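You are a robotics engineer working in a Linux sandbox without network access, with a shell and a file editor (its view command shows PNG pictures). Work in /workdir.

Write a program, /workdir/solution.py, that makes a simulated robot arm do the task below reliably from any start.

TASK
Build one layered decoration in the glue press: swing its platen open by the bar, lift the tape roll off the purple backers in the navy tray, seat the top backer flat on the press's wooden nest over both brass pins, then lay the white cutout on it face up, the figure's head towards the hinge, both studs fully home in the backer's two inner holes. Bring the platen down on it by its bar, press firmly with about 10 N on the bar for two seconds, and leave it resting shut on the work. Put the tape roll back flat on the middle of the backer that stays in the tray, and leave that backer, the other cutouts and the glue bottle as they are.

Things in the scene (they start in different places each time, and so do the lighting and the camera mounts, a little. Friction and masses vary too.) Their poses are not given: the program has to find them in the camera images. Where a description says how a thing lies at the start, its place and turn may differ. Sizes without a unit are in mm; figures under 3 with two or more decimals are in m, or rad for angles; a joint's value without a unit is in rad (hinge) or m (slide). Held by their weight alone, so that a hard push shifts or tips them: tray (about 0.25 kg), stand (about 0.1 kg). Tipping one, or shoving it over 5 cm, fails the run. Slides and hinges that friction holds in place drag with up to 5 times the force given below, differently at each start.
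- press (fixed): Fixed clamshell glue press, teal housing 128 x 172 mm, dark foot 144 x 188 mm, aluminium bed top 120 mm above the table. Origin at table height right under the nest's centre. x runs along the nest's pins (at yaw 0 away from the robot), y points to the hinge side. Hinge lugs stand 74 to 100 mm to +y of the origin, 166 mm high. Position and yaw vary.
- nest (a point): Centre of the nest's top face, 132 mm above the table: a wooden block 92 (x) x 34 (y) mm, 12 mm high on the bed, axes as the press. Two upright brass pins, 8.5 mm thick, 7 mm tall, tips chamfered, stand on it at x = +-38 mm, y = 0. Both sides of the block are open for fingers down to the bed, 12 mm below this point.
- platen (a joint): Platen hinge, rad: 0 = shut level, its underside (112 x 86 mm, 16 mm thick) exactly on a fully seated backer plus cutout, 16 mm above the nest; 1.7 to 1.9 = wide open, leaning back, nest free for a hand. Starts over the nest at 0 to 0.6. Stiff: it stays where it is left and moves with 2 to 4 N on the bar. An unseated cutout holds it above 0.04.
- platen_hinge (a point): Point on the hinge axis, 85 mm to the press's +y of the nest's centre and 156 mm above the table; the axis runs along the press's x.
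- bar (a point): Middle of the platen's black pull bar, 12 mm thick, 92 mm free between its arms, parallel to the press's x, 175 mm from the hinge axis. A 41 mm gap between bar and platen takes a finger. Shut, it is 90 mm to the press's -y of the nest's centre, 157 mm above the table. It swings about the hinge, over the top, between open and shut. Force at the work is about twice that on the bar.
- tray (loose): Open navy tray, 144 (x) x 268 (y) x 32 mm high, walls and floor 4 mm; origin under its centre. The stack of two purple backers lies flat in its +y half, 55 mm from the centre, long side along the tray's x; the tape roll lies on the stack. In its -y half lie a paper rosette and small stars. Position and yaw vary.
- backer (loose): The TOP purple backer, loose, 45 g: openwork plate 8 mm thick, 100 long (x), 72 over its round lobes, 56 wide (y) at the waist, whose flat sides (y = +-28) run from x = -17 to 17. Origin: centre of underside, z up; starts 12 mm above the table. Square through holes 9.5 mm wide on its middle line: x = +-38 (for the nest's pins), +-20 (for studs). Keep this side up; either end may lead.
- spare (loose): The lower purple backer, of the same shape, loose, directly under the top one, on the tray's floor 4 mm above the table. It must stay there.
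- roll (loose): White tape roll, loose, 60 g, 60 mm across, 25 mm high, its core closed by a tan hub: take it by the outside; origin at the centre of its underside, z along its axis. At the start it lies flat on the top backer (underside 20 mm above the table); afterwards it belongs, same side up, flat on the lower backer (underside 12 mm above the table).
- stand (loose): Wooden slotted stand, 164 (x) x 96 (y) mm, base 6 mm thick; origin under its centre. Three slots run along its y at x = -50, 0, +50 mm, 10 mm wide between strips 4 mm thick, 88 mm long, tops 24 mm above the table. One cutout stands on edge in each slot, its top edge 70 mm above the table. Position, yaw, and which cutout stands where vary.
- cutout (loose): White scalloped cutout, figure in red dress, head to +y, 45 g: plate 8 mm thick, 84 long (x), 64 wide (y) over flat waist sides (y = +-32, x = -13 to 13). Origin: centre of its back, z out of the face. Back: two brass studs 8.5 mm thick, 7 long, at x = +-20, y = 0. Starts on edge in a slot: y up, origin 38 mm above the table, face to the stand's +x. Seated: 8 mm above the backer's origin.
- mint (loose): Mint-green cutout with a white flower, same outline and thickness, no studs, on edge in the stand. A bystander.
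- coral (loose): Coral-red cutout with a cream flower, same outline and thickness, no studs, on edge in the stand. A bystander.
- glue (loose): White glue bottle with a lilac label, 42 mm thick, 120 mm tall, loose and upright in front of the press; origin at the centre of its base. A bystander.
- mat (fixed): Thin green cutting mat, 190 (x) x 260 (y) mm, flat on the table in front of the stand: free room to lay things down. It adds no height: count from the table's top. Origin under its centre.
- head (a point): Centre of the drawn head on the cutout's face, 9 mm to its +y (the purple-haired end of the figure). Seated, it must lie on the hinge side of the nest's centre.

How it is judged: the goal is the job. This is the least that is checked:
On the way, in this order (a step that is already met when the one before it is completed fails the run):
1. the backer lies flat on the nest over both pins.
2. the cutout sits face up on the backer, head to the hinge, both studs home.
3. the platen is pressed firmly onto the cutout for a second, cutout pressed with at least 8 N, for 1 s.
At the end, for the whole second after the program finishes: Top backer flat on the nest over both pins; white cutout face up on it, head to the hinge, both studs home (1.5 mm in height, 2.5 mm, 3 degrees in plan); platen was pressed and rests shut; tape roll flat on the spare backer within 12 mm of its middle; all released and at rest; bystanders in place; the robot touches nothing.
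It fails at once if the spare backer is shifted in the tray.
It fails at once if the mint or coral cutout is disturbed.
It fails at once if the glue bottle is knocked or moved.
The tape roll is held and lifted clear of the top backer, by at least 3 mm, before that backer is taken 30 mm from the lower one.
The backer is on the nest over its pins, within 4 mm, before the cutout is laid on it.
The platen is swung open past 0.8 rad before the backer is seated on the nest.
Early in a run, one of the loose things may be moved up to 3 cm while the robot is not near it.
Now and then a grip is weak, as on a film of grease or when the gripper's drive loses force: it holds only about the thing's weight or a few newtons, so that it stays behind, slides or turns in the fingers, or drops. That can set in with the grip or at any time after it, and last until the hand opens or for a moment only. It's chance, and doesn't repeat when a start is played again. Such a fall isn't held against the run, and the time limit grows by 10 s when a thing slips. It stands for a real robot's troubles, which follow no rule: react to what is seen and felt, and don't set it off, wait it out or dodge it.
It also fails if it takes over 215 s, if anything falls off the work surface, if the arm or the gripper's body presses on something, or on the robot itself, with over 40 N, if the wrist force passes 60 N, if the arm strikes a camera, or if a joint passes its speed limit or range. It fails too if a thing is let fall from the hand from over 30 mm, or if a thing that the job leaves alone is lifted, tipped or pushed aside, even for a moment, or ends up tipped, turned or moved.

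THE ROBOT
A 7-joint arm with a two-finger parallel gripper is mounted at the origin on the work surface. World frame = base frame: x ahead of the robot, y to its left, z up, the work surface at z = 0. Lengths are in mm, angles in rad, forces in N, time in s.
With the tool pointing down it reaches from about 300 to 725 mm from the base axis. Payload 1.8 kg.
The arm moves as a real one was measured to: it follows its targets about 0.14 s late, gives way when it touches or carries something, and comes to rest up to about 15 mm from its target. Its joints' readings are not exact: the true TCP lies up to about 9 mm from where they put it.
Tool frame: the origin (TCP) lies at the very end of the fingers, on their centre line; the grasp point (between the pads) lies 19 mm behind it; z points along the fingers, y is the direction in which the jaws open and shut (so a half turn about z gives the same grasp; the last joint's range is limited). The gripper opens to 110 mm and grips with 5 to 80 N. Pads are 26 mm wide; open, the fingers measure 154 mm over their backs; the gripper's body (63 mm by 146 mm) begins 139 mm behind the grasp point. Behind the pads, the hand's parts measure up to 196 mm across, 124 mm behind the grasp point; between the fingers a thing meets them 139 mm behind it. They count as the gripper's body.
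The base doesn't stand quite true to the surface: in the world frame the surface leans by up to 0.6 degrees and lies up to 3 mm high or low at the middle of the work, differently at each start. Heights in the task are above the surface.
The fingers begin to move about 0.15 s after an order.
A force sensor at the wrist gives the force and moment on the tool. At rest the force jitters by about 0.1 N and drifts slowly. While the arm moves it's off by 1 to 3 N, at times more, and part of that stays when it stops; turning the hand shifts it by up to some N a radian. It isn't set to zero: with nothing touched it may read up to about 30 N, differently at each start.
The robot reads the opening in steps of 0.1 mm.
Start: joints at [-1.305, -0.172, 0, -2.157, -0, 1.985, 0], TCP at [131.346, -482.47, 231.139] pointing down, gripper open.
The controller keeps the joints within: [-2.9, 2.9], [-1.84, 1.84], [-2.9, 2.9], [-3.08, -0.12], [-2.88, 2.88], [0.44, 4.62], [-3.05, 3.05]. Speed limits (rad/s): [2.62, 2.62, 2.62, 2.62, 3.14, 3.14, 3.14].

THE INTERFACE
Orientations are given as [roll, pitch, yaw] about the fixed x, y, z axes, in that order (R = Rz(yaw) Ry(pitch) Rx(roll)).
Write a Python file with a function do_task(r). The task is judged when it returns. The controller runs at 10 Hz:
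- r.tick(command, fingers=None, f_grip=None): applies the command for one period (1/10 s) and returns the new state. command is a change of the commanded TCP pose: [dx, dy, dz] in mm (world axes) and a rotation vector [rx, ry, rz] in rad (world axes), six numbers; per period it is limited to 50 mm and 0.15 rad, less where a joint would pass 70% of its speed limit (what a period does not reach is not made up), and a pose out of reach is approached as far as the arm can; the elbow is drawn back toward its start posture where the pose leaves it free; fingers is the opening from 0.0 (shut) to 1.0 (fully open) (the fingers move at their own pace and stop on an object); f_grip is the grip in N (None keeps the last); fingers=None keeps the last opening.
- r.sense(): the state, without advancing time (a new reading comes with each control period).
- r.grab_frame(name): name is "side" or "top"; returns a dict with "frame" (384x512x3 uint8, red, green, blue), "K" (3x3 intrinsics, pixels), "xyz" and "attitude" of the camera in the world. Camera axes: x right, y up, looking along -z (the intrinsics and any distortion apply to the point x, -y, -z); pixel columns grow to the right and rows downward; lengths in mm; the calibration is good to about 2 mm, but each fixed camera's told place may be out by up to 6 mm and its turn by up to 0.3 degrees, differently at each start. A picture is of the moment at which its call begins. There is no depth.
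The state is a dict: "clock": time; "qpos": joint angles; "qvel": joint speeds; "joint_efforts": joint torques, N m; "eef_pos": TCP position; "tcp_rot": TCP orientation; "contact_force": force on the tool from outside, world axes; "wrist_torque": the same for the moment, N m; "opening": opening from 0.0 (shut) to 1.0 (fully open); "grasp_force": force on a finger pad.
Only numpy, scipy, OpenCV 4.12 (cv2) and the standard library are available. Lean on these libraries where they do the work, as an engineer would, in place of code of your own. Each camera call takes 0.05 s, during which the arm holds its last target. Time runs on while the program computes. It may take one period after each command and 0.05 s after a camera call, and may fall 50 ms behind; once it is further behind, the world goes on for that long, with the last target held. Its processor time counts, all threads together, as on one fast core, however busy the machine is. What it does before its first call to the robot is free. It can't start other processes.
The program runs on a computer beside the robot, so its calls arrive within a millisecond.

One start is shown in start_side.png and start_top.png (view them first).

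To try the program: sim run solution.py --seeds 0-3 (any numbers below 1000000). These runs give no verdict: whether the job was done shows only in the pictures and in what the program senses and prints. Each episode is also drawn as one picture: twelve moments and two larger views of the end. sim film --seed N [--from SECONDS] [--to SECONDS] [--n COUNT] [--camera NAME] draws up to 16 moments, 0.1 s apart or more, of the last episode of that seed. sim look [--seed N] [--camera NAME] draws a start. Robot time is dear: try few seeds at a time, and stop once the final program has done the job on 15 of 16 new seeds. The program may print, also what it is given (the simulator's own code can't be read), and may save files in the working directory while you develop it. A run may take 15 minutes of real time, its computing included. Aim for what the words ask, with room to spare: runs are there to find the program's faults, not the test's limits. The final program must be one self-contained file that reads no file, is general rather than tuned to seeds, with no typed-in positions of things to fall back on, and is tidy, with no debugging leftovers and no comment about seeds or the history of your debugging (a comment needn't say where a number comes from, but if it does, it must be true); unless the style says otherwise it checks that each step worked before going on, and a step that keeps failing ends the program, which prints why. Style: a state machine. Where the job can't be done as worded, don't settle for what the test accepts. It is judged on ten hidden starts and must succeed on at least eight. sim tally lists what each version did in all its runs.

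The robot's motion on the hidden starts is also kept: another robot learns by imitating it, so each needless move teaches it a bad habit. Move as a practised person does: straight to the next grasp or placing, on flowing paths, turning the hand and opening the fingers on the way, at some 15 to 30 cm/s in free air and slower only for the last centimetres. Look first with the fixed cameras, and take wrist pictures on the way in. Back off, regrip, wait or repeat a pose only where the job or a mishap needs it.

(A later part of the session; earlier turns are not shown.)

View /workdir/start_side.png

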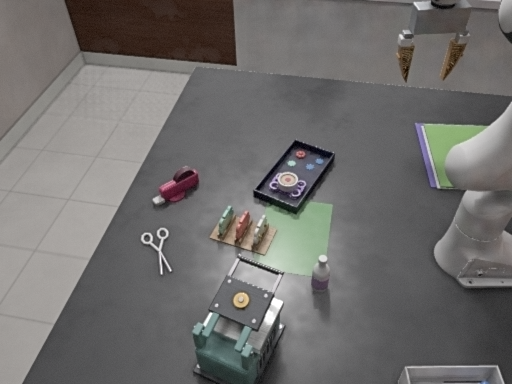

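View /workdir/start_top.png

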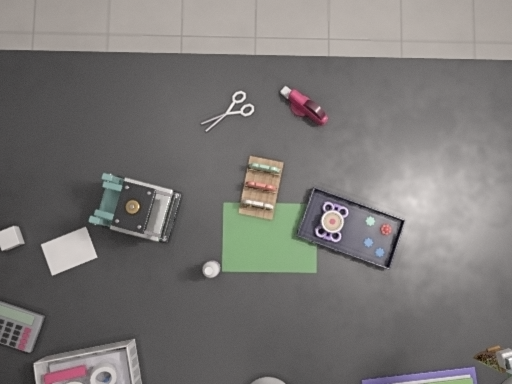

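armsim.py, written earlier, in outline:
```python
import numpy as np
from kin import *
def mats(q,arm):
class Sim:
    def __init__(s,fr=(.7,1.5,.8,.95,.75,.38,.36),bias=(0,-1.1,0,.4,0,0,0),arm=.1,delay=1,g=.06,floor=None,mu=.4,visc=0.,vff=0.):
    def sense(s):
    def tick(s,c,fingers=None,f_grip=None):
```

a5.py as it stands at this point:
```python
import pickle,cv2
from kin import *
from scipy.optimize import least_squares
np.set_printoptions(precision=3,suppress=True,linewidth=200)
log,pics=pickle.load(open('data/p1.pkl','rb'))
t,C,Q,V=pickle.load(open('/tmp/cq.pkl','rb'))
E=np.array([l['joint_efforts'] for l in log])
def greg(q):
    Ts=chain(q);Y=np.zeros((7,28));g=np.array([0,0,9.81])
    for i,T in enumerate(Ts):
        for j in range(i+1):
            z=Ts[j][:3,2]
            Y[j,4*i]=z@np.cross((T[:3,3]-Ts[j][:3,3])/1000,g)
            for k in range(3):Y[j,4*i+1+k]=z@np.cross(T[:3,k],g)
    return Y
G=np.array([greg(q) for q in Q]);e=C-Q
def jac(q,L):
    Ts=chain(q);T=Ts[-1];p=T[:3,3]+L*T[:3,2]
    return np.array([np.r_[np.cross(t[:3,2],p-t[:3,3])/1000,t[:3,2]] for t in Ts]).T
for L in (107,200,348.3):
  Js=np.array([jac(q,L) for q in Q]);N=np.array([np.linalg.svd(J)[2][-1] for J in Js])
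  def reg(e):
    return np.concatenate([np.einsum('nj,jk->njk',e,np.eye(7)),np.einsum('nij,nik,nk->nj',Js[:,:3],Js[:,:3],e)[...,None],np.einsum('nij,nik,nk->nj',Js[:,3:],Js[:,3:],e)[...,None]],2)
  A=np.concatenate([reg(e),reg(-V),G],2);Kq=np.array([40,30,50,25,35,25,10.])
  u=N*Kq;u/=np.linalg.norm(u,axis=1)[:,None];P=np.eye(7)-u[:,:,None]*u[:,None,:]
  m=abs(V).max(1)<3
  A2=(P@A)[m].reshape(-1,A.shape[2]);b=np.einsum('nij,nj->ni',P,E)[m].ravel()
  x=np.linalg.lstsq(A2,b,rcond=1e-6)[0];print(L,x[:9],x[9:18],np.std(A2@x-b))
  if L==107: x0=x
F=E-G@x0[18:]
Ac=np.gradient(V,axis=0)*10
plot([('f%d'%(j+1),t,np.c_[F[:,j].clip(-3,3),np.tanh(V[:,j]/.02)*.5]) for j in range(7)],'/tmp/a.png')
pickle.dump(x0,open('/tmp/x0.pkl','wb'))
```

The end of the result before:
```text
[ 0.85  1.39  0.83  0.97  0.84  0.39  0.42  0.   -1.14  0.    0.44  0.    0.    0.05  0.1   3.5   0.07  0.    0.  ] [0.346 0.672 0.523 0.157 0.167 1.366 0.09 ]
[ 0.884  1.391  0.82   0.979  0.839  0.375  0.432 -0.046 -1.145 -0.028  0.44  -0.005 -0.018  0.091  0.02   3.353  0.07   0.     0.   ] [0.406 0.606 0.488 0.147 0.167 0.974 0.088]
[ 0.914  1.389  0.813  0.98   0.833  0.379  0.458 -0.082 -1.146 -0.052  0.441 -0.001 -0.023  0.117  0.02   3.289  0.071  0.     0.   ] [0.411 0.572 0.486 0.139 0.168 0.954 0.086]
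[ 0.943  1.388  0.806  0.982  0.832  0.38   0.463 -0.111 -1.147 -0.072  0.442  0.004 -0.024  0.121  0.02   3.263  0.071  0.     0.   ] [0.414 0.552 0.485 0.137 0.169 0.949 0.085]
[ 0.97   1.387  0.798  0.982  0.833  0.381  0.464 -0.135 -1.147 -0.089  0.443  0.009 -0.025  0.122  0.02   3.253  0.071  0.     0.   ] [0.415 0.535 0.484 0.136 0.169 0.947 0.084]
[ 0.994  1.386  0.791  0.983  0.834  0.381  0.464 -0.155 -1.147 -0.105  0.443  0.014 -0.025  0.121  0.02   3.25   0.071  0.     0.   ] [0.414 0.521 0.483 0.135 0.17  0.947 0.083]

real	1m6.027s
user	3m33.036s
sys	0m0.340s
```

```bash
cd /workdir; cat > tune.py <<'E'
from armsim import *
import sys
FR=np.array([.9,1.39,.8,.98,.83,.38,.44]);BI=np.array([-.1,-1.14,-.05,.44,0,-.02,.1])
def diff(a,b): return np.r_[(a[0]-b[0])/1000,Rot.from_matrix(a[1]@b[1].T).as_rotvec()]
class Ctl:
    def __init__(c,S,g):
        c.S=S;c.s=S.sense();p,R,_=fk(c.s['qpos']);c.cmd=(p,R);c.ref=[(p,R)]*3;c.I=BI.copy();c.f=np.zeros(7);c.g=g;c.vp=np.zeros(7)
    def step(c,pose,F=np.zeros(3)):
        ki,kp,ev,ee,kf,kd,k13,dz=c.g
        c.ref=c.ref[1:]+[pose];q=c.s['qpos'];p,R,_=fk(q);M,K,D,J=mats(q,np.ones(7)*.03);Ji=np.linalg.pinv(J)
        e=Ji@diff(c.ref[0],(p,R));n=-.07*q[2]*(np.eye(7)-Ji@J)[:,2]
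        d1=Ji@diff(c.ref[1],c.ref[0])+n;d2=Ji@diff(c.ref[2],c.ref[1])+n
        d=.17*d1+.83*d2
        ev_=(d1+c.vp)*5-c.s['qvel'];c.vp=d1
        ed=np.sign(e)*np.maximum(abs(e)-dz,0)
        c.f=np.clip(c.f+d/ev+ed/ee*np.array([k13,1,k13,1,1,1,1]),-1,1)
        c.I+=ki*K@e
        tau=D@d*10+M@(d2-d1)*100+kf*FR*c.f+c.I+kp*K@e+kd*D@ev_+J[:3].T@F
        dq=np.linalg.solve(K,tau)+.33*d2
        x=J@dq;new=(c.ref[1][0]+x[:3]*1000,Rot.from_rotvec(x[3:]).as_matrix()@c.ref[1][1])
        u=diff(new,c.cmd);u[:3]*=1000;c.cmd=new;c.s=c.S.tick(u)
        p,R,_=fk(c.s['qpos']);return diff((p,R),c.ref[1])*1000
def scen(g,seed):
    rs=np.random.RandomState(seed);np.random.seed(seed)
    S=Sim(FR*rs.uniform(.8,1.2,7),BI+rs.randn(7)*FR*.15,.03,3.3,.07);c=Ctl(S,g);E=[];W=[]
    def go(p,yaw,n,w):
        p0,R0=c.ref[2];d=Rot.from_matrix(Rot.from_euler('xyz',[np.pi,0,yaw]).as_matrix()@R0.T).as_rotvec()
        for i in range(1,n+1):
            u=i/n;u=u*u*(3-2*u);E.append(c.step((p0+u*(p-p0),Rot.from_rotvec(u*d).as_matrix()@R0)));W.append(w)
    for y,z in ((-200,60),(0,70),(280,170)):
        p=np.array([rs.uniform(420,620),y+rs.uniform(-50,50),z]);yaw=rs.uniform(-.3,.3)
        go(p+[0,0,50],yaw,20,.1);go(p,yaw,7,.3);go(p,yaw,2,.3);go(p,yaw,3,1)
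        p=p+rs.randn(3)*[2,2,0];go(p,yaw,4,.5);go(p-[0,0,20],yaw,10,1);go(p-[0,0,20],yaw,8,1);go(p+[0,0,60],yaw,8,.2)
    return np.array(E),np.array(W)
def cost(g):
    o=[]
    for s in range(4):
        try:E,W=scen(g,s)
        except Exception:return 99
        o.append(np.mean(((E*[1,1,1,.07,.07,.1])**2).sum(1)*W**2))
    return np.sqrt(np.mean(o))
if __name__=='__main__':
    from multiprocessing import Pool
    np.set_printoptions(precision=5,suppress=True,linewidth=200)
    m=np.log([.15,.2,.001,.004,.9,.1,.5,.0003]);sg=np.ones(8)*.6;sg[4]=.15
    with Pool(4) as P:
        for it in range(10):
            X=m+np.random.randn(24,8)*sg;X[0]=m;c=np.array(P.map(cost,np.exp(X)));i=np.argsort(c)[:6];print(c[0],c[i[0]],np.exp(m),flush=True)
            m=X[i].mean(0);sg=.75*sg+.25*X[i].std(0)
    E,W=scen(np.exp(m),7);t=np.arange(len(E))/10
    plot([('p',t,E[:,:3].clip(-5,5)),('r',t,E[:,3:].clip(-20,20)),('w',t,W)],'/tmp/a.png',H=350)
E
time OMP_NUM_THREADS=1 python3 tune.py
```

View /tmp/a.png

```text
0.422091617293019 0.3643709384202287 [0.15   0.2    0.001  0.004  0.9    0.1    0.5    0.0003]
0.4094492482750961 0.40388036553735207 [0.1985  0.18721 0.00131 0.00575 0.90681 0.11573 0.47562 0.00028]
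0.40961327218300775 0.37272827066056885 [0.20306 0.18067 0.00104 0.00337 0.88907 0.12954 0.30018 0.00022]
0.3934846054963709 0.3762493859144065 [0.1959  0.25864 0.00106 0.0041  0.89749 0.10446 0.19706 0.00021]
0.3729198527028498 0.3729198527028498 [0.20878 0.36868 0.00111 0.00373 0.89581 0.12598 0.14814 0.00018]
0.3665805015181924 0.36395132386060186 [0.20937 0.43538 0.00095 0.00322 0.88998 0.12734 0.15572 0.00017]
0.3585615309302257 0.35803991708761734 [0.22528 0.46794 0.00102 0.00331 0.88735 0.19042 0.14956 0.00018]
0.35649169457957847 0.34446333793377315 [0.20393 0.4878  0.00093 0.00267 0.90992 0.19573 0.14265 0.00016]
0.3498154888453733 0.33395326124668945 [0.22633 0.50984 0.00087 0.00256 0.8879  0.27945 0.156   0.00016]
0.33678738093893257 0.32952409172031466 [0.26779 0.52301 0.00101 0.00225 0.90617 0.39432 0.17624 0.00015]

real	6m1.717s
user	23m11.395s
sys	0m0.255s
```

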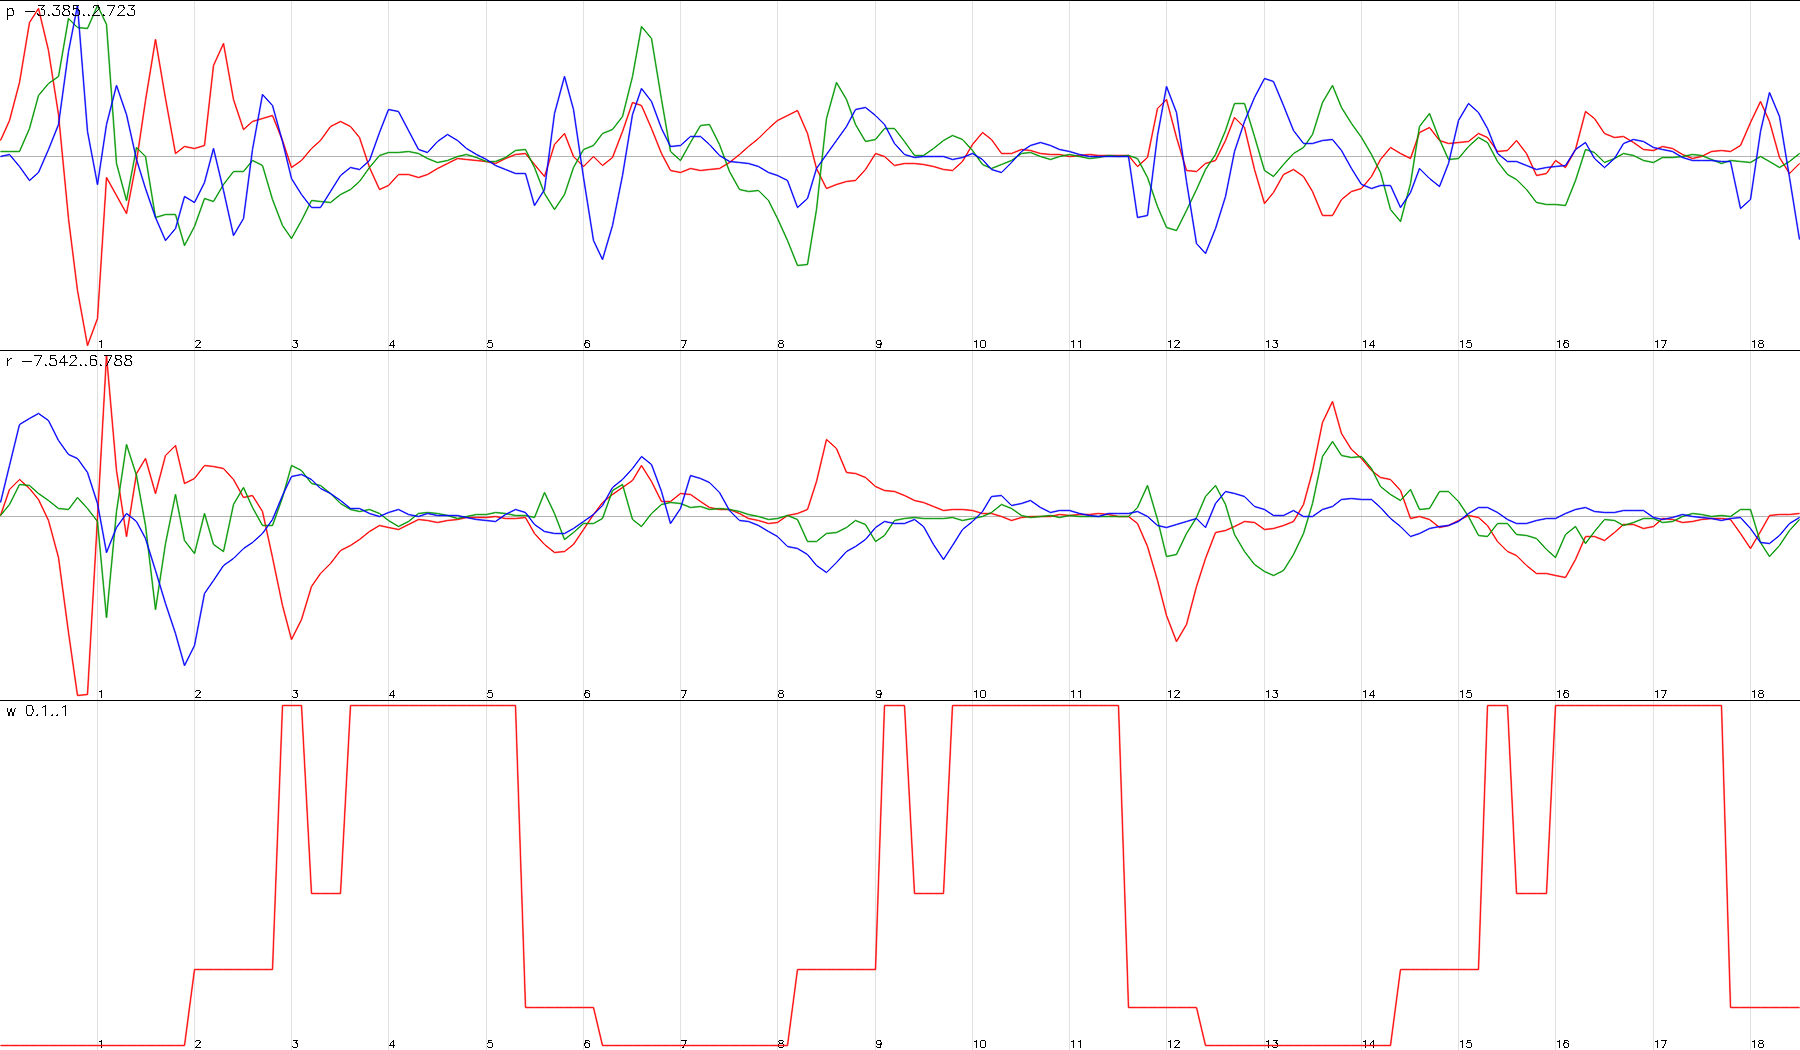

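```bash
cd /workdir; cat > z.py <<'E'
import pickle,glob,cv2,numpy as np
fs=sorted(glob.glob('data/start_*.pkl'))
def L(i,n):
    s,fr=pickle.load(open(fs[i],'rb'));return np.mean([f['frame'][:,:,::-1] for f in fr[n]],0).astype(np.uint8)
def Z(im,x,y,w,h,k):return cv2.resize(im[y:y+h,x:x+w],None,fx=k,fy=k,interpolation=cv2.INTER_CUBIC)
a=np.hstack([Z(L(0,'side'),165,234,100,150,6),Z(L(1,'side'),185,200,100,150,6),Z(L(7,'side'),160,215,100,150,6)])
b=np.hstack([Z(L(6,'top'),90,165,100,85,6),Z(L(7,'top'),105,145,100,85,6),Z(L(4,'top'),100,145,100,85,6)])
c=np.hstack([Z(L(6,'top'),310,185,50,50,12),Z(L(7,'side'),180,175,100,50,12)])
cv2.imwrite('/tmp/a.png',np.vstack([a,b,c]))
E
python3 z.py
```

View /tmp/a.png

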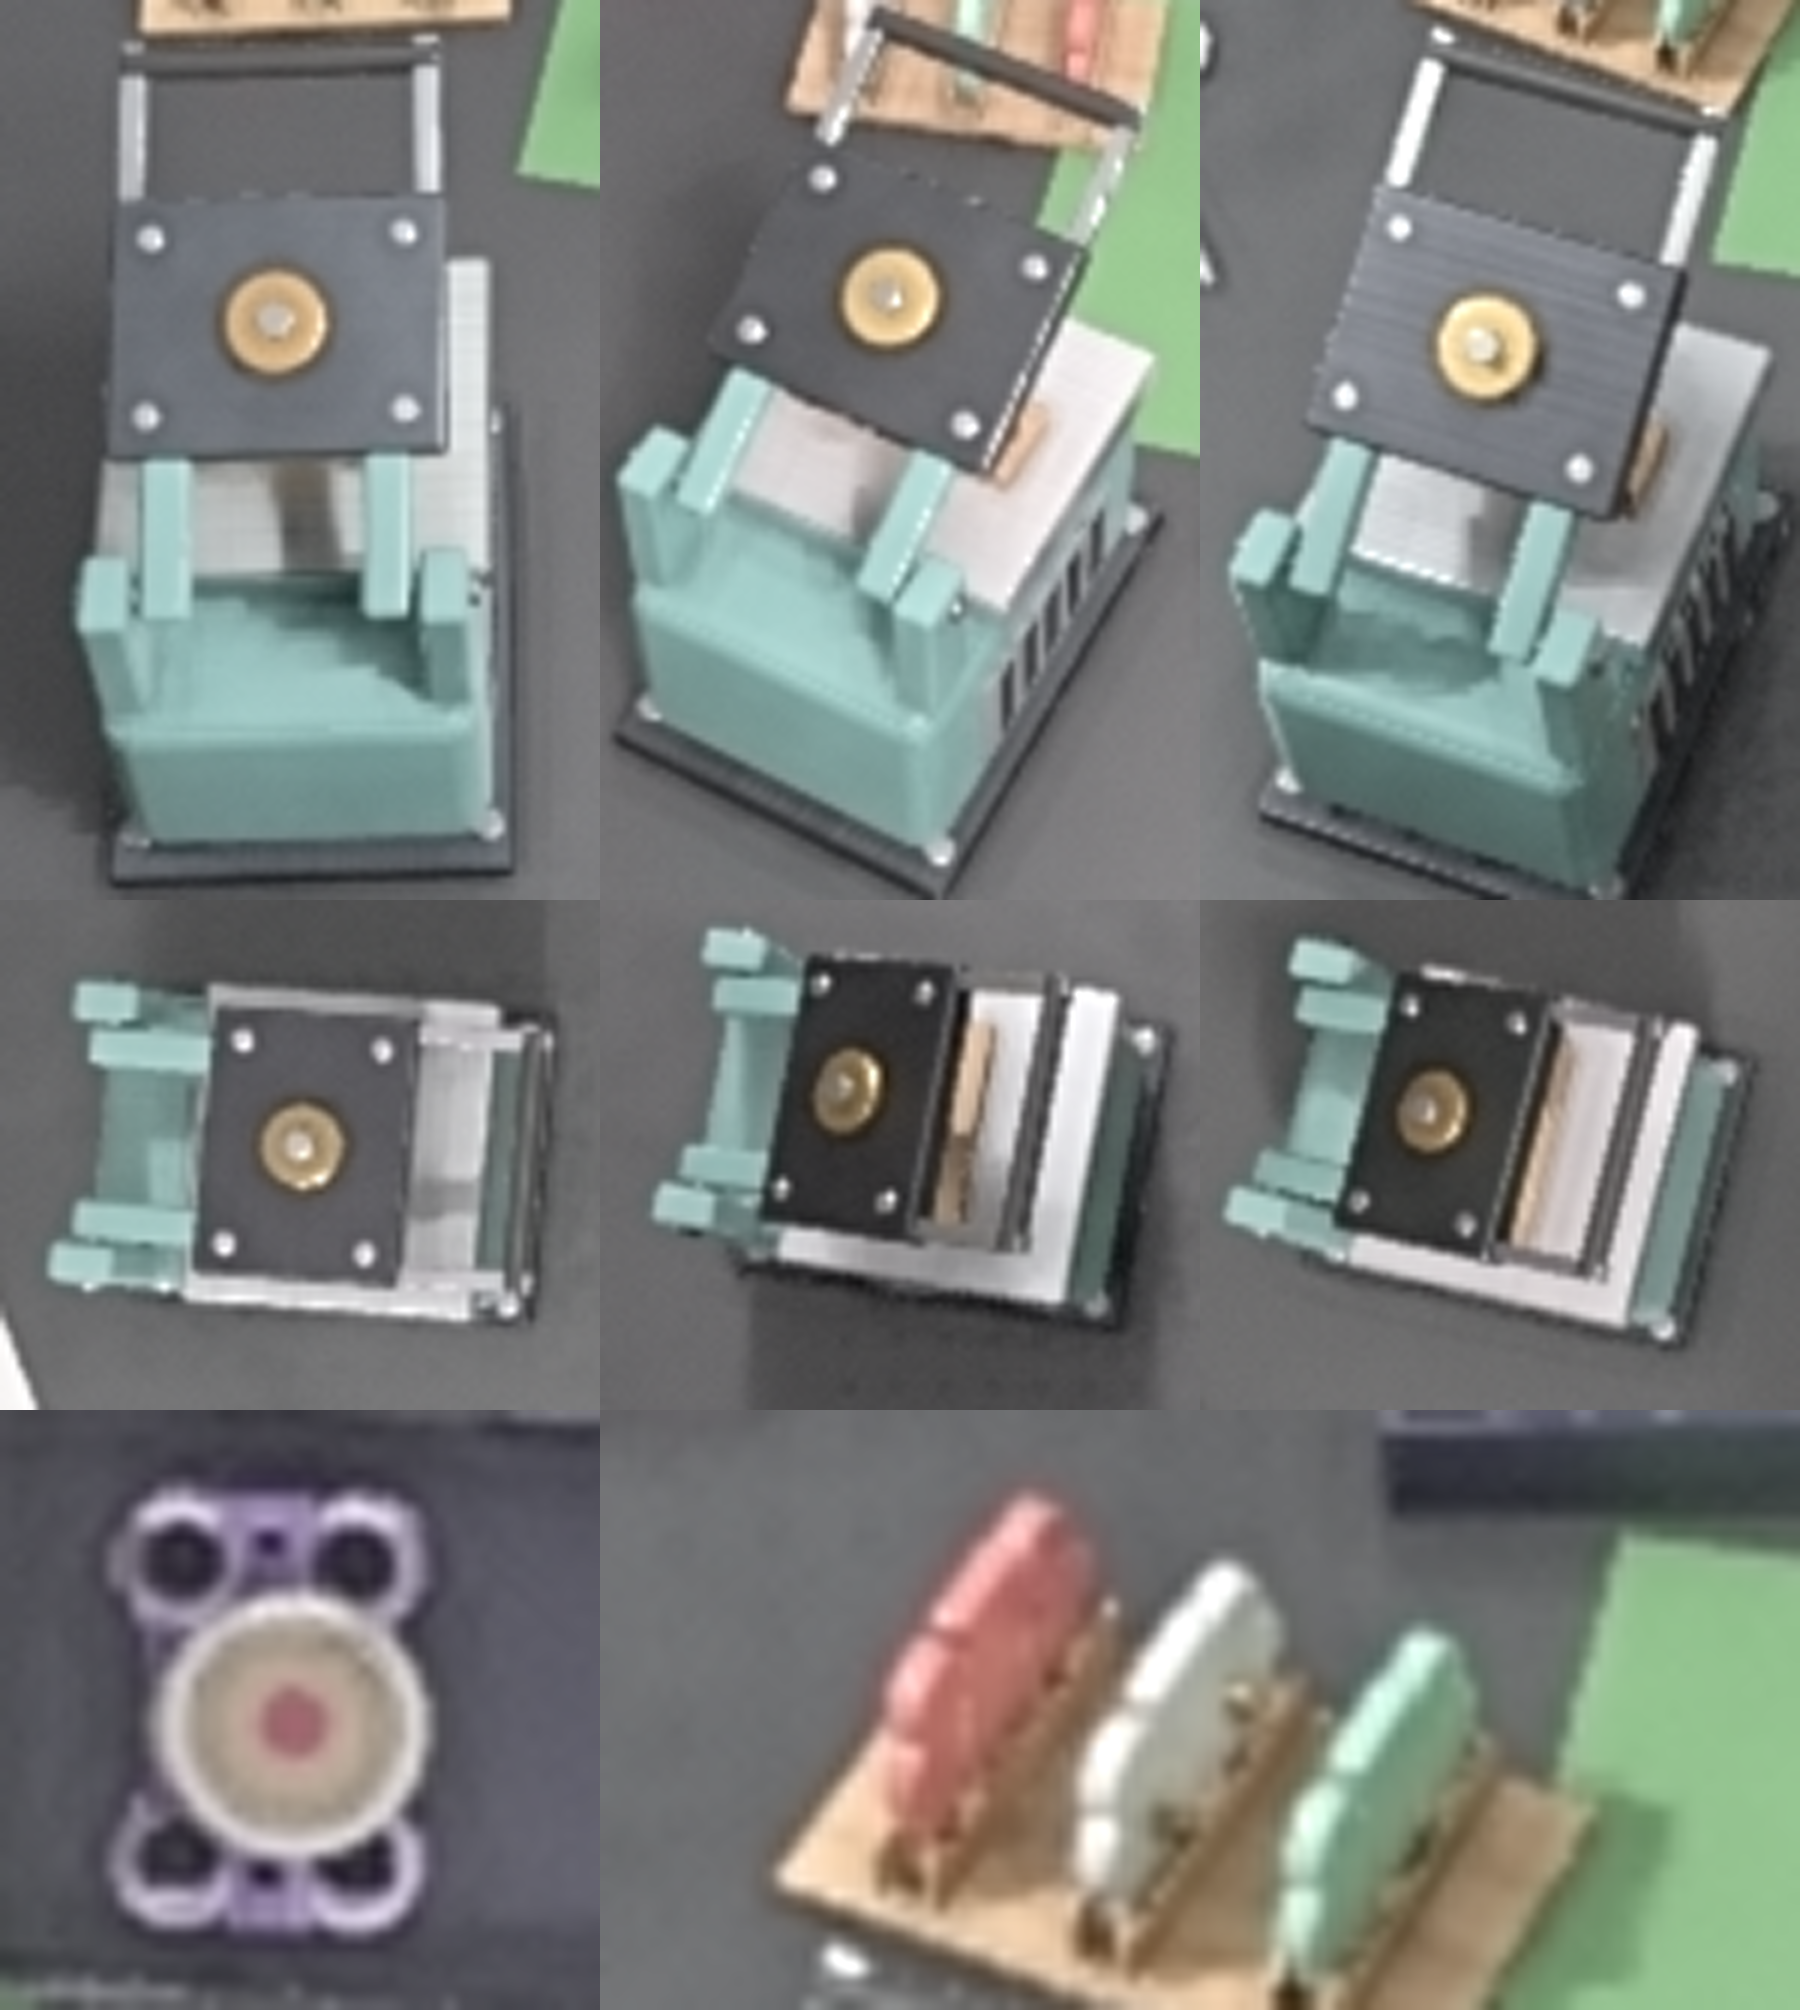

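```bash
cd /workdir; cat > vis.py <<'E'
import cv2
import numpy as np
from scipy.spatial.transform import Rotation

cv2.setNumThreads(1)


def rot(x=0.0, y=0.0, z=0.0):
    """Rotation matrix of a rotation vector."""
    return cv2.Rodrigues(np.array([x, y, z], float))[0]


def rotvec(matrix):
    return Rotation.from_matrix(matrix).as_rotvec()


def frame(position=(0, 0, 0), rotation=np.eye(3)):
    pose = np.eye(4)
    pose[:3, :3], pose[:3, 3] = rotation, position
    return pose


def flat(x, y, z, yaw):
    return frame((x, y, z), rot(z=yaw))


def apply(pose, points):
    return np.asarray(points, float) @ pose[:3, :3].T + pose[:3, 3]


def yaw_of(pose):
    return np.arctan2(pose[1, 0], pose[0, 0])


def wrap(angle, period=2 * np.pi):
    return (angle + period / 2) % period - period / 2


# ---------------------------------------------------------------- shapes

def rectangle(x0, x1, y0, y1):
    (x0, x1), (y0, y1) = sorted((x0, x1)), sorted((y0, y1))
    return np.array([[x0, y0], [x1, y0], [x1, y1], [x0, y1]], float)


def circle(x, y, radius, n=14):
    angle = np.arange(n) * 2 * np.pi / n
    return np.c_[x + radius * np.cos(angle), y + radius * np.sin(angle)]


class Shape:
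    """Flat faces on one or more rigid bodies; faces with the same paint share a colour."""

    def __init__(self):
        self.points, self.faces, self.paints = [], [], {}

    def face(self, points, normal, paint, layer, body=0, pose=np.eye(4)):
        index = self.paints.setdefault(paint, len(self.paints) + 1)
        start = len(self.points)
        self.points += list(apply(pose, points))
        self.faces.append((start, len(self.points), index, layer, body, pose[:3, :3] @ normal))

    def prism(self, outline, z0, z1, paint, layer, body=0, pose=np.eye(4), hole=None, wall=None):
        """Extrudes an anticlockwise outline; a wall paint ending in * is split by direction."""
        loops = [outline] if hole is None else [outline, hole[::-1]]
        cap = np.vstack([np.vstack([loop, loop[:1]]) for loop in loops])
        for z, up in ((z0, -1), (z1, 1))[z0 == z1:]:
            self.face(np.c_[cap, np.full(len(cap), z)], (0, 0, up), (paint, up), layer + 0.5, body, pose)
        wall = wall or paint + "*"
        for loop in loops if z1 > z0 else []:
            for a, b in zip(loop, np.roll(loop, -1, 0)):
                normal = (b[1] - a[1], a[0] - b[0], 0)
                side = round(np.arctan2(normal[1], normal[0]) / (np.pi / 2)) % 4
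                self.face([(*a, z0), (*b, z0), (*b, z1), (*a, z1)], normal,
                          (wall, "wall", side * wall.endswith("*")), layer, body, pose)

    def box(self, x0, x1, y0, y1, z0, z1, *args, **kwargs):
        self.prism(rectangle(x0, x1, y0, y1), z0, z1, *args, **kwargs)

    def done(self):
        self.points = np.array(self.points)
        self.start, self.stop, self.paint, self.layer, self.body, self.normal = map(np.array, zip(*self.faces))
        self.point_body = np.repeat(self.body, self.stop - self.start)
        return self

    def placed(self, poses):
        points = np.empty_like(self.points)
        for body, pose in enumerate(poses):
            points[self.point_body == body] = apply(pose, self.points[self.point_body == body])
        return points


# ---------------------------------------------------------------- pictures

class Camera:
    def __init__(self, K, pose):
        self.K, self.pose, self.centre = K, pose, pose[:3, 3]

    def project(self, points):
        rays = (np.asarray(points) - self.centre) @ self.pose[:3, :3] * (1, -1, -1) @ self.K.T
        return rays[..., :2] / rays[..., 2:]

    def on_plane(self, pixel, z):
        ray = self.pose[:3, :3] @ (np.linalg.solve(self.K, (*pixel, 1)) * (1, -1, -1))
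        return self.centre + ray * (z - self.centre[2]) / ray[2]


class View:
    """One picture with the camera that took it."""

    def __init__(self, name, rgb, camera):
        self.name, self.rgb, self.camera = name, rgb, camera
        self.ycc = cv2.cvtColor(rgb, cv2.COLOR_RGB2YCrCb).astype(np.float32) * np.float32([1, 2, 2])


class Overlay:
    """A shape drawn over a patch of one view, in colours taken from that view."""
    FINE = 4

    def __init__(self, view, shape, poses, margin=7):
        self.view, self.shape = view, shape
        points = shape.placed(poses)
        pixels = view.camera.project(points)
        self.low = np.clip(pixels.min(0) - margin, 0, (500, 372)).astype(int)
        self.high = np.clip(pixels.max(0) + margin, 12, (512, 384)).astype(int)
        self.patch = view.ycc[self.low[1]:self.high[1], self.low[0]:self.high[0]]
        centres = np.add.reduceat(points, shape.start) / (shape.stop - shape.start)[:, None]
        sight = view.camera.centre - centres
        normals = np.einsum("nij,nj->ni", np.array(poses)[shape.body, :3, :3], shape.normal)
        order = np.lexsort((-np.linalg.norm(sight, axis=1), shape.layer))
        order = order[(normals * sight).sum(1)[order] > 0]
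        self.faces = np.c_[shape.start, shape.stop, shape.paint][order].tolist()

    def labels(self, poses):
        pixels = self.view.camera.project(self.shape.placed(poses))
        pixels = np.round(((pixels - self.low + 0.5) * self.FINE - 0.5) * 16).astype(np.int32)
        image = np.zeros((self.high - self.low)[::-1] * self.FINE, np.uint8)
        for start, stop, paint in self.faces:
            cv2.fillPoly(image, [pixels[start:stop]], paint, shift=4)
        return image

    def shrink(self, image):
        small = cv2.resize(image, self.patch.shape[1::-1], interpolation=cv2.INTER_AREA)
        return cv2.GaussianBlur(small.astype(np.float32), (0, 0), np.hypot(self.blur, 0.45)) / 255

    def colour(self, poses, blur):
        """Takes the backdrop from around the shape and solves for each paint's colour."""
        self.blur = blur
        self.target = cv2.GaussianBlur(self.patch, (0, 0), blur)
        labels = self.labels(poses)
        paints = sorted({face[2] for face in self.faces})
        cover = np.stack([self.shrink(cv2.compare(labels, paint, cv2.CMP_EQ)) for paint in paints], -1)
        self.alpha = cover.sum(-1)
        outside = (self.alpha < 0.06).astype(np.float32)
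        spread = [cv2.GaussianBlur(image, (0, 0), blur + 0.7) + 1e-3 * cv2.blur(image, (21, 21))
                  for image in (self.patch * outside[..., None], outside)]
        self.backdrop = spread[0] / (spread[1][..., None] + 1e-9)
        self.used = self.alpha > 0.03
        cover, rest = cover[self.used], (self.target - self.backdrop * (1 - self.alpha[..., None]))[self.used]
        weight = np.ones(len(cover), np.float32)
        mean = self.target[self.used].mean(0)
        for _ in range(2):
            colours = np.linalg.solve(cover.T * weight @ cover + 0.05 * np.eye(len(paints)),
                                      cover.T * weight @ rest + 0.05 * mean)
            weight = robust(rest - cover @ colours)
        self.table = np.zeros((256, 1, 4), np.uint8)
        self.table[paints, 0] = np.c_[np.clip(colours / (1, 2, 2), 0, 255), np.full(len(paints), 255)]

    def residual(self, poses):
        drawn = self.shrink(cv2.LUT(cv2.merge([self.labels(poses)] * 4), self.table))[self.used]
        return (drawn[:, :3] * np.float32([255, 510, 510]) + self.backdrop[self.used] * (1 - drawn[:, 3:])
                - self.target[self.used])


def robust(residual):
    return 1 / (1 + (residual ** 2).sum(-1) / 20 ** 2)


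def fit(views, shape, place, start, steps, blurs=(1.6, 1.6, 1.1, 0.7, 0.7), reach=4):
    """Gauss-Newton on the numbers that place(numbers, view) turns into the shape's body poses."""
    x, steps = np.array(start, float), np.array(steps, float)
    overlays = [Overlay(view, shape, place(x, view)) for view in views]
    for blur in blurs:
        hessian, gradient = np.zeros((len(x), len(x))), np.zeros(len(x))
        for overlay in overlays:
            poses = place(x, overlay.view)
            overlay.colour(poses, blur)
            residual = overlay.residual(poses)
            jacobian = np.array([(overlay.residual(place(x + d, overlay.view))
                                  - overlay.residual(place(x - d, overlay.view))).ravel() / 2 for d in np.diag(steps)])
            weighted = jacobian * np.repeat(robust(residual), 3)
            hessian += weighted @ jacobian.T
            gradient += weighted @ residual.ravel()
        x -= steps * np.clip(1.4 * np.linalg.solve(hessian + 30 * np.eye(len(x)), gradient), -reach, reach)
    return x, overlays
E
cat > dev.py <<'E'
from vis import *
import pickle,glob,time
np.set_printoptions(precision=3,suppress=True,linewidth=220)
def mkview(n,f): return View(n,f['frame'],Camera(f['K'],frame(f['xyz'],Rotation.from_euler('xyz',f['attitude']).as_matrix())))
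def starts():
    return [[mkview(n,fr[n][0]) for n in('top','side')] for s,fr in (pickle.load(open(f,'rb')) for f in sorted(glob.glob('/workdir/data/start_*.pkl')))]
def show(o,poses,k=4):
    lab=cv2.resize(o.labels(poses),None,fx=k/4,fy=k/4,interpolation=cv2.INTER_NEAREST)
    im=cv2.resize(o.view.rgb[o.low[1]:o.high[1],o.low[0]:o.high[0],::-1],lab.shape[::-1],interpolation=cv2.INTER_CUBIC)
    e=(lab!=np.roll(lab,1,0))|(lab!=np.roll(lab,1,1));im[e]=im[e]*.5+np.array([0,0,127]);return im
def sheet(ims,fn='/tmp/a.png',W=1900):
    rows=[[]]
    for im in ims:
        if sum(i.shape[1] for i in rows[-1])+im.shape[1]>W:rows.append([])
        rows[-1].append(im)
    out=[]
    for r in rows:
        h=max(i.shape[0] for i in r);x=np.hstack([np.pad(i,((0,h-i.shape[0]),(0,0),(0,0))) for i in r]);out.append(np.pad(x,((0,0),(0,max(W-x.shape[1],0)),(0,0)))[:,:W])
    cv2.imwrite(fn,np.vstack(out))
def learn(build,g,free,cases,steps,iters=6,st=1.0,blurs=(1.1,.7,.7),prior=300):
    """cases: [views,place,x]; alternates pose fits and a joint (Schur) shape step"""
    for it in range(iters):
        sh=build(g);alt=[[build({**g,k:g[k]+s*st}) for s in(1,-1)] for k in free];n=len(free);H=np.eye(n)*prior;b=np.zeros(n);cost=[]
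        for c in cases:
            views,place,x=c;x,ov=fit(views,sh,place,x,steps,blurs);c[2]=x;m=n+len(x);h=np.eye(m)*1.;gr=np.zeros(m)
            for o in ov:
                P=place(x,o.view);o.colour(P,.7);r=o.residual(P);J=[]
                for a in alt:
                    o.shape=a[0];r1=o.residual(P);o.shape=a[1];J.append((r1-o.residual(P)).ravel()/2)
                o.shape=sh
                J+=[(o.residual(place(x+d,o.view))-o.residual(place(x-d,o.view))).ravel()/2 for d in np.diag(steps)]
                J=np.array(J);w=J*np.repeat(robust(r),3);h+=w@J.T;gr+=w@r.ravel();cost.append(1-robust(r).mean())
            S=h[:n,n:]@np.linalg.inv(h[n:,n:]);H+=h[:n,:n]-S@h[n:,:n];b+=gr[:n]-S@gr[n:]
        d=np.clip(-1.5*np.linalg.solve(H,b),-3,3)*st
        for k,v in zip(free,d):g[k]+=v
        print('%.4f'%np.mean(cost),{k:round(float(g[k]),1) for k in free},flush=True)
    return g
E
cat > l_press.py <<'E'
from dev import *
G=dict(fy=22,fz=10,hz=114,b0=-62,b1=52,bx=64,l0=45,l1=61,a0=27,a1=43,ay=93,az=8,br=17,bz=14,sx=43,sy=30,sz=10,r0=46,r1=54,rz=4,hx=64)
def build(g):
    s=Shape();g=type('G',(),g)
    s.box(-72,72,g.fy-94,g.fy+94,0,g.fz,'foot',0);s.box(-g.hx,g.hx,g.fy-86,g.fy+86,g.fz,g.hz,'housing',1)
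    s.box(-g.bx,g.bx,g.b0,g.b1,g.hz,120,'bed',2);s.box(-46,46,-17,17,120,132,'nest',3)
    for k in(-1,1):
        s.box(k*g.l0,k*g.l1,74,100,g.hz,166,'lug',4)
        s.box(k*g.a0,k*g.a1,-42,g.ay-85,-g.az,g.az,'arm',4,1)
        s.box(k*g.r0,k*g.r1,-175,-128,-g.rz+1,g.rz+1,'rod',5,1)
        for j in(-1,1):s.prism(circle(k*g.sx,j*g.sy-85,4,8),g.sz,g.sz,'screw',8,1)
    s.box(-56,56,-128,-42,-8,8,'platen',6,1)
    s.prism(circle(0,0,6,8),-54,54,'bar',7,1,frame((0,-175,1),rot(y=np.pi/2)),wall='bar')
    s.prism(circle(0,-85,g.br),8,g.bz,'boss',8,1,wall='boss');s.prism(circle(0,-85,5,8),g.bz+3,g.bz+3,'nut',9,1)
    return s.done()
def place(x,v):
    d=x[4:6] if v.name=='side' else (0,0)
    P=flat(x[0]+d[0],x[1]+d[1],0,x[2]);return [P,P@frame((0,85,156),rot(x=-x[3]))]
cases=[];ims=[]
for V in starts():
    B=[];maps=[]
    for v in V:
        h=cv2.cvtColor(v.rgb,cv2.COLOR_RGB2HSV)
        teal=cv2.inRange(h,(72,35,70),(95,160,255));n,l,st,c=cv2.connectedComponentsWithStats(teal);T=c[1+st[1:,4].argmax()]
        m=cv2.inRange(h,(12,70,70),(28,255,255));n,l,st,c=cv2.connectedComponentsWithStats(cv2.morphologyEx(m,cv2.MORPH_OPEN,np.ones((2,2))))
        ok=[i for i in range(1,n) if st[i,4]>50];i=min(ok,key=lambda i:np.hypot(*(c[i]-T))+3*abs(st[i,2]-st[i,3]));B.append(st[i,:2]+st[i,2:4]/2-1)
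        maps.append((cv2.GaussianBlur(cv2.morphologyEx(v.ycc[...,0],cv2.MORPH_TOPHAT,np.ones((7,7))),(0,0),1.2),cv2.GaussianBlur(teal.astype(np.float32),(0,0),1)/8))
    best=[]
    for yaw in np.arange(-.6,.6,.04):
      for th in np.arange(0,.65,.1):
        P=place([0,0,yaw,th,0,0],V[0]);sc=0;o=[]
        for v,b,mp in zip(V,B,maps):
            bs=apply(P[1],(0,-85,14));d=v.camera.on_plane(b,bs[2])-bs;o.append(d[:2])
            u=v.camera.project(d+np.vstack([apply(P[1],[(i*43,j*30-85,10) for i in(-1,1) for j in(-1,1)]),apply(P[0],[(53,87,166),(-53,87,166)])])).round().astype(int).clip(0,383)
            sc+=mp[0][u[:4,1],u[:4,0]].sum()+mp[1][u[4:,1],u[4:,0]].sum()
        best.append((sc,*o[0],yaw,th,*(o[1]-o[0])))
    x=np.array(max(best)[1:]);print(x);cases.append([V,place,x])
steps=[1,1,.015,.015,1,1]
learn(build,G,list(G),cases,steps,7)
for V,p,x in cases:
    t=time.time();x,ov=fit(V,build(G),p,x,steps);print(x,time.time()-t);ims+=[show(o,p(x,o.view)) for o in ov]
sheet(ims)
E
OMP_NUM_THREADS=1 python3 l_press.py
```

View /tmp/a.png

```text
[567.963 341.084   0.24    0.2     6.465 -11.949]
[542.899 205.912  -0.32    0.6   -10.476  15.93 ]
[540.779 -36.705  -0.16    0.2   -44.45  271.736]
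[547.801 265.119   0.04    0.4    -2.155  22.495]
[565.727 318.175  -0.2     0.4     2.292   7.428]
[583.973 277.928  -0.08    0.4     3.435  -1.743]
[509.798  10.348  -0.04    0.2     0.105 312.998]
[558.176 298.351  -0.16    0.4     3.196   1.633]
0.3628 {'fy': 22.2, 'fz': 12.2, 'hz': 111.0, 'b0': -62.1, 'b1': 52.7, 'bx': 64.8, 'l0': 45.8, 'l1': 61.5, 'a0': 27.1, 'a1': 43.6, 'ay': 92.1, 'az': 7.4, 'br': 17.1, 'bz': 14.5, 'sx': 41.8, 'sy': 29.4, 'sz': 11.0, 'r0': 45.9, 'r1': 53.9, 'rz': 3.3, 'hx': 63.9}
Traceback (most recent call last):
  File "/workdir/l_press.py", line 39, in <module>
    learn(build,G,list(G),cases,steps,7)
    ~~~~~^^^^^^^^^^^^^^^^^^^^^^^^^^^^^^^
  File "/workdir/dev.py", line 23, in learn
    sh=build(g);alt=[[build({**g,k:g[k]+s*st}) for s in(1,-1)] for k in free];n=len(free);H=np.eye(n)*prior;b=np.zeros(n);cost=[]
  File "/workdir/l_press.py", line 5, in build
    s.box(-72,72,g.fy-94,g.fy+94,0,g.fz,'foot',0);s.box(-g.hx,g.hx,g.fy-86,g.fy+86,g.fz,g.hz,'housing',1)
    ~~~~~^^^^^^^^^^^^^^^^^^^^^^^^^^^^^^^^^^^^^^^^
  File "/workdir/vis.py", line 78, in box
    self.prism(rectangle(x0, x1, y0, y1), z0, z1, *args, **kwargs)
    ~~~~~~~~~~^^^^^^^^^^^^^^^^^^^^^^^^^^^^^^^^^^^^^^^^^^^^^^^^^^^^
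  File "/workdir/vis.py", line 67, in prism
    for z, up in ((z0, -1), (z1, 1))[z0 == z1:]:
                 ~~~~~~~~~~~~~~~~~~~^^^^^^^^^^^
TypeError: slice indices must be integers or None or have an __index__ method
```

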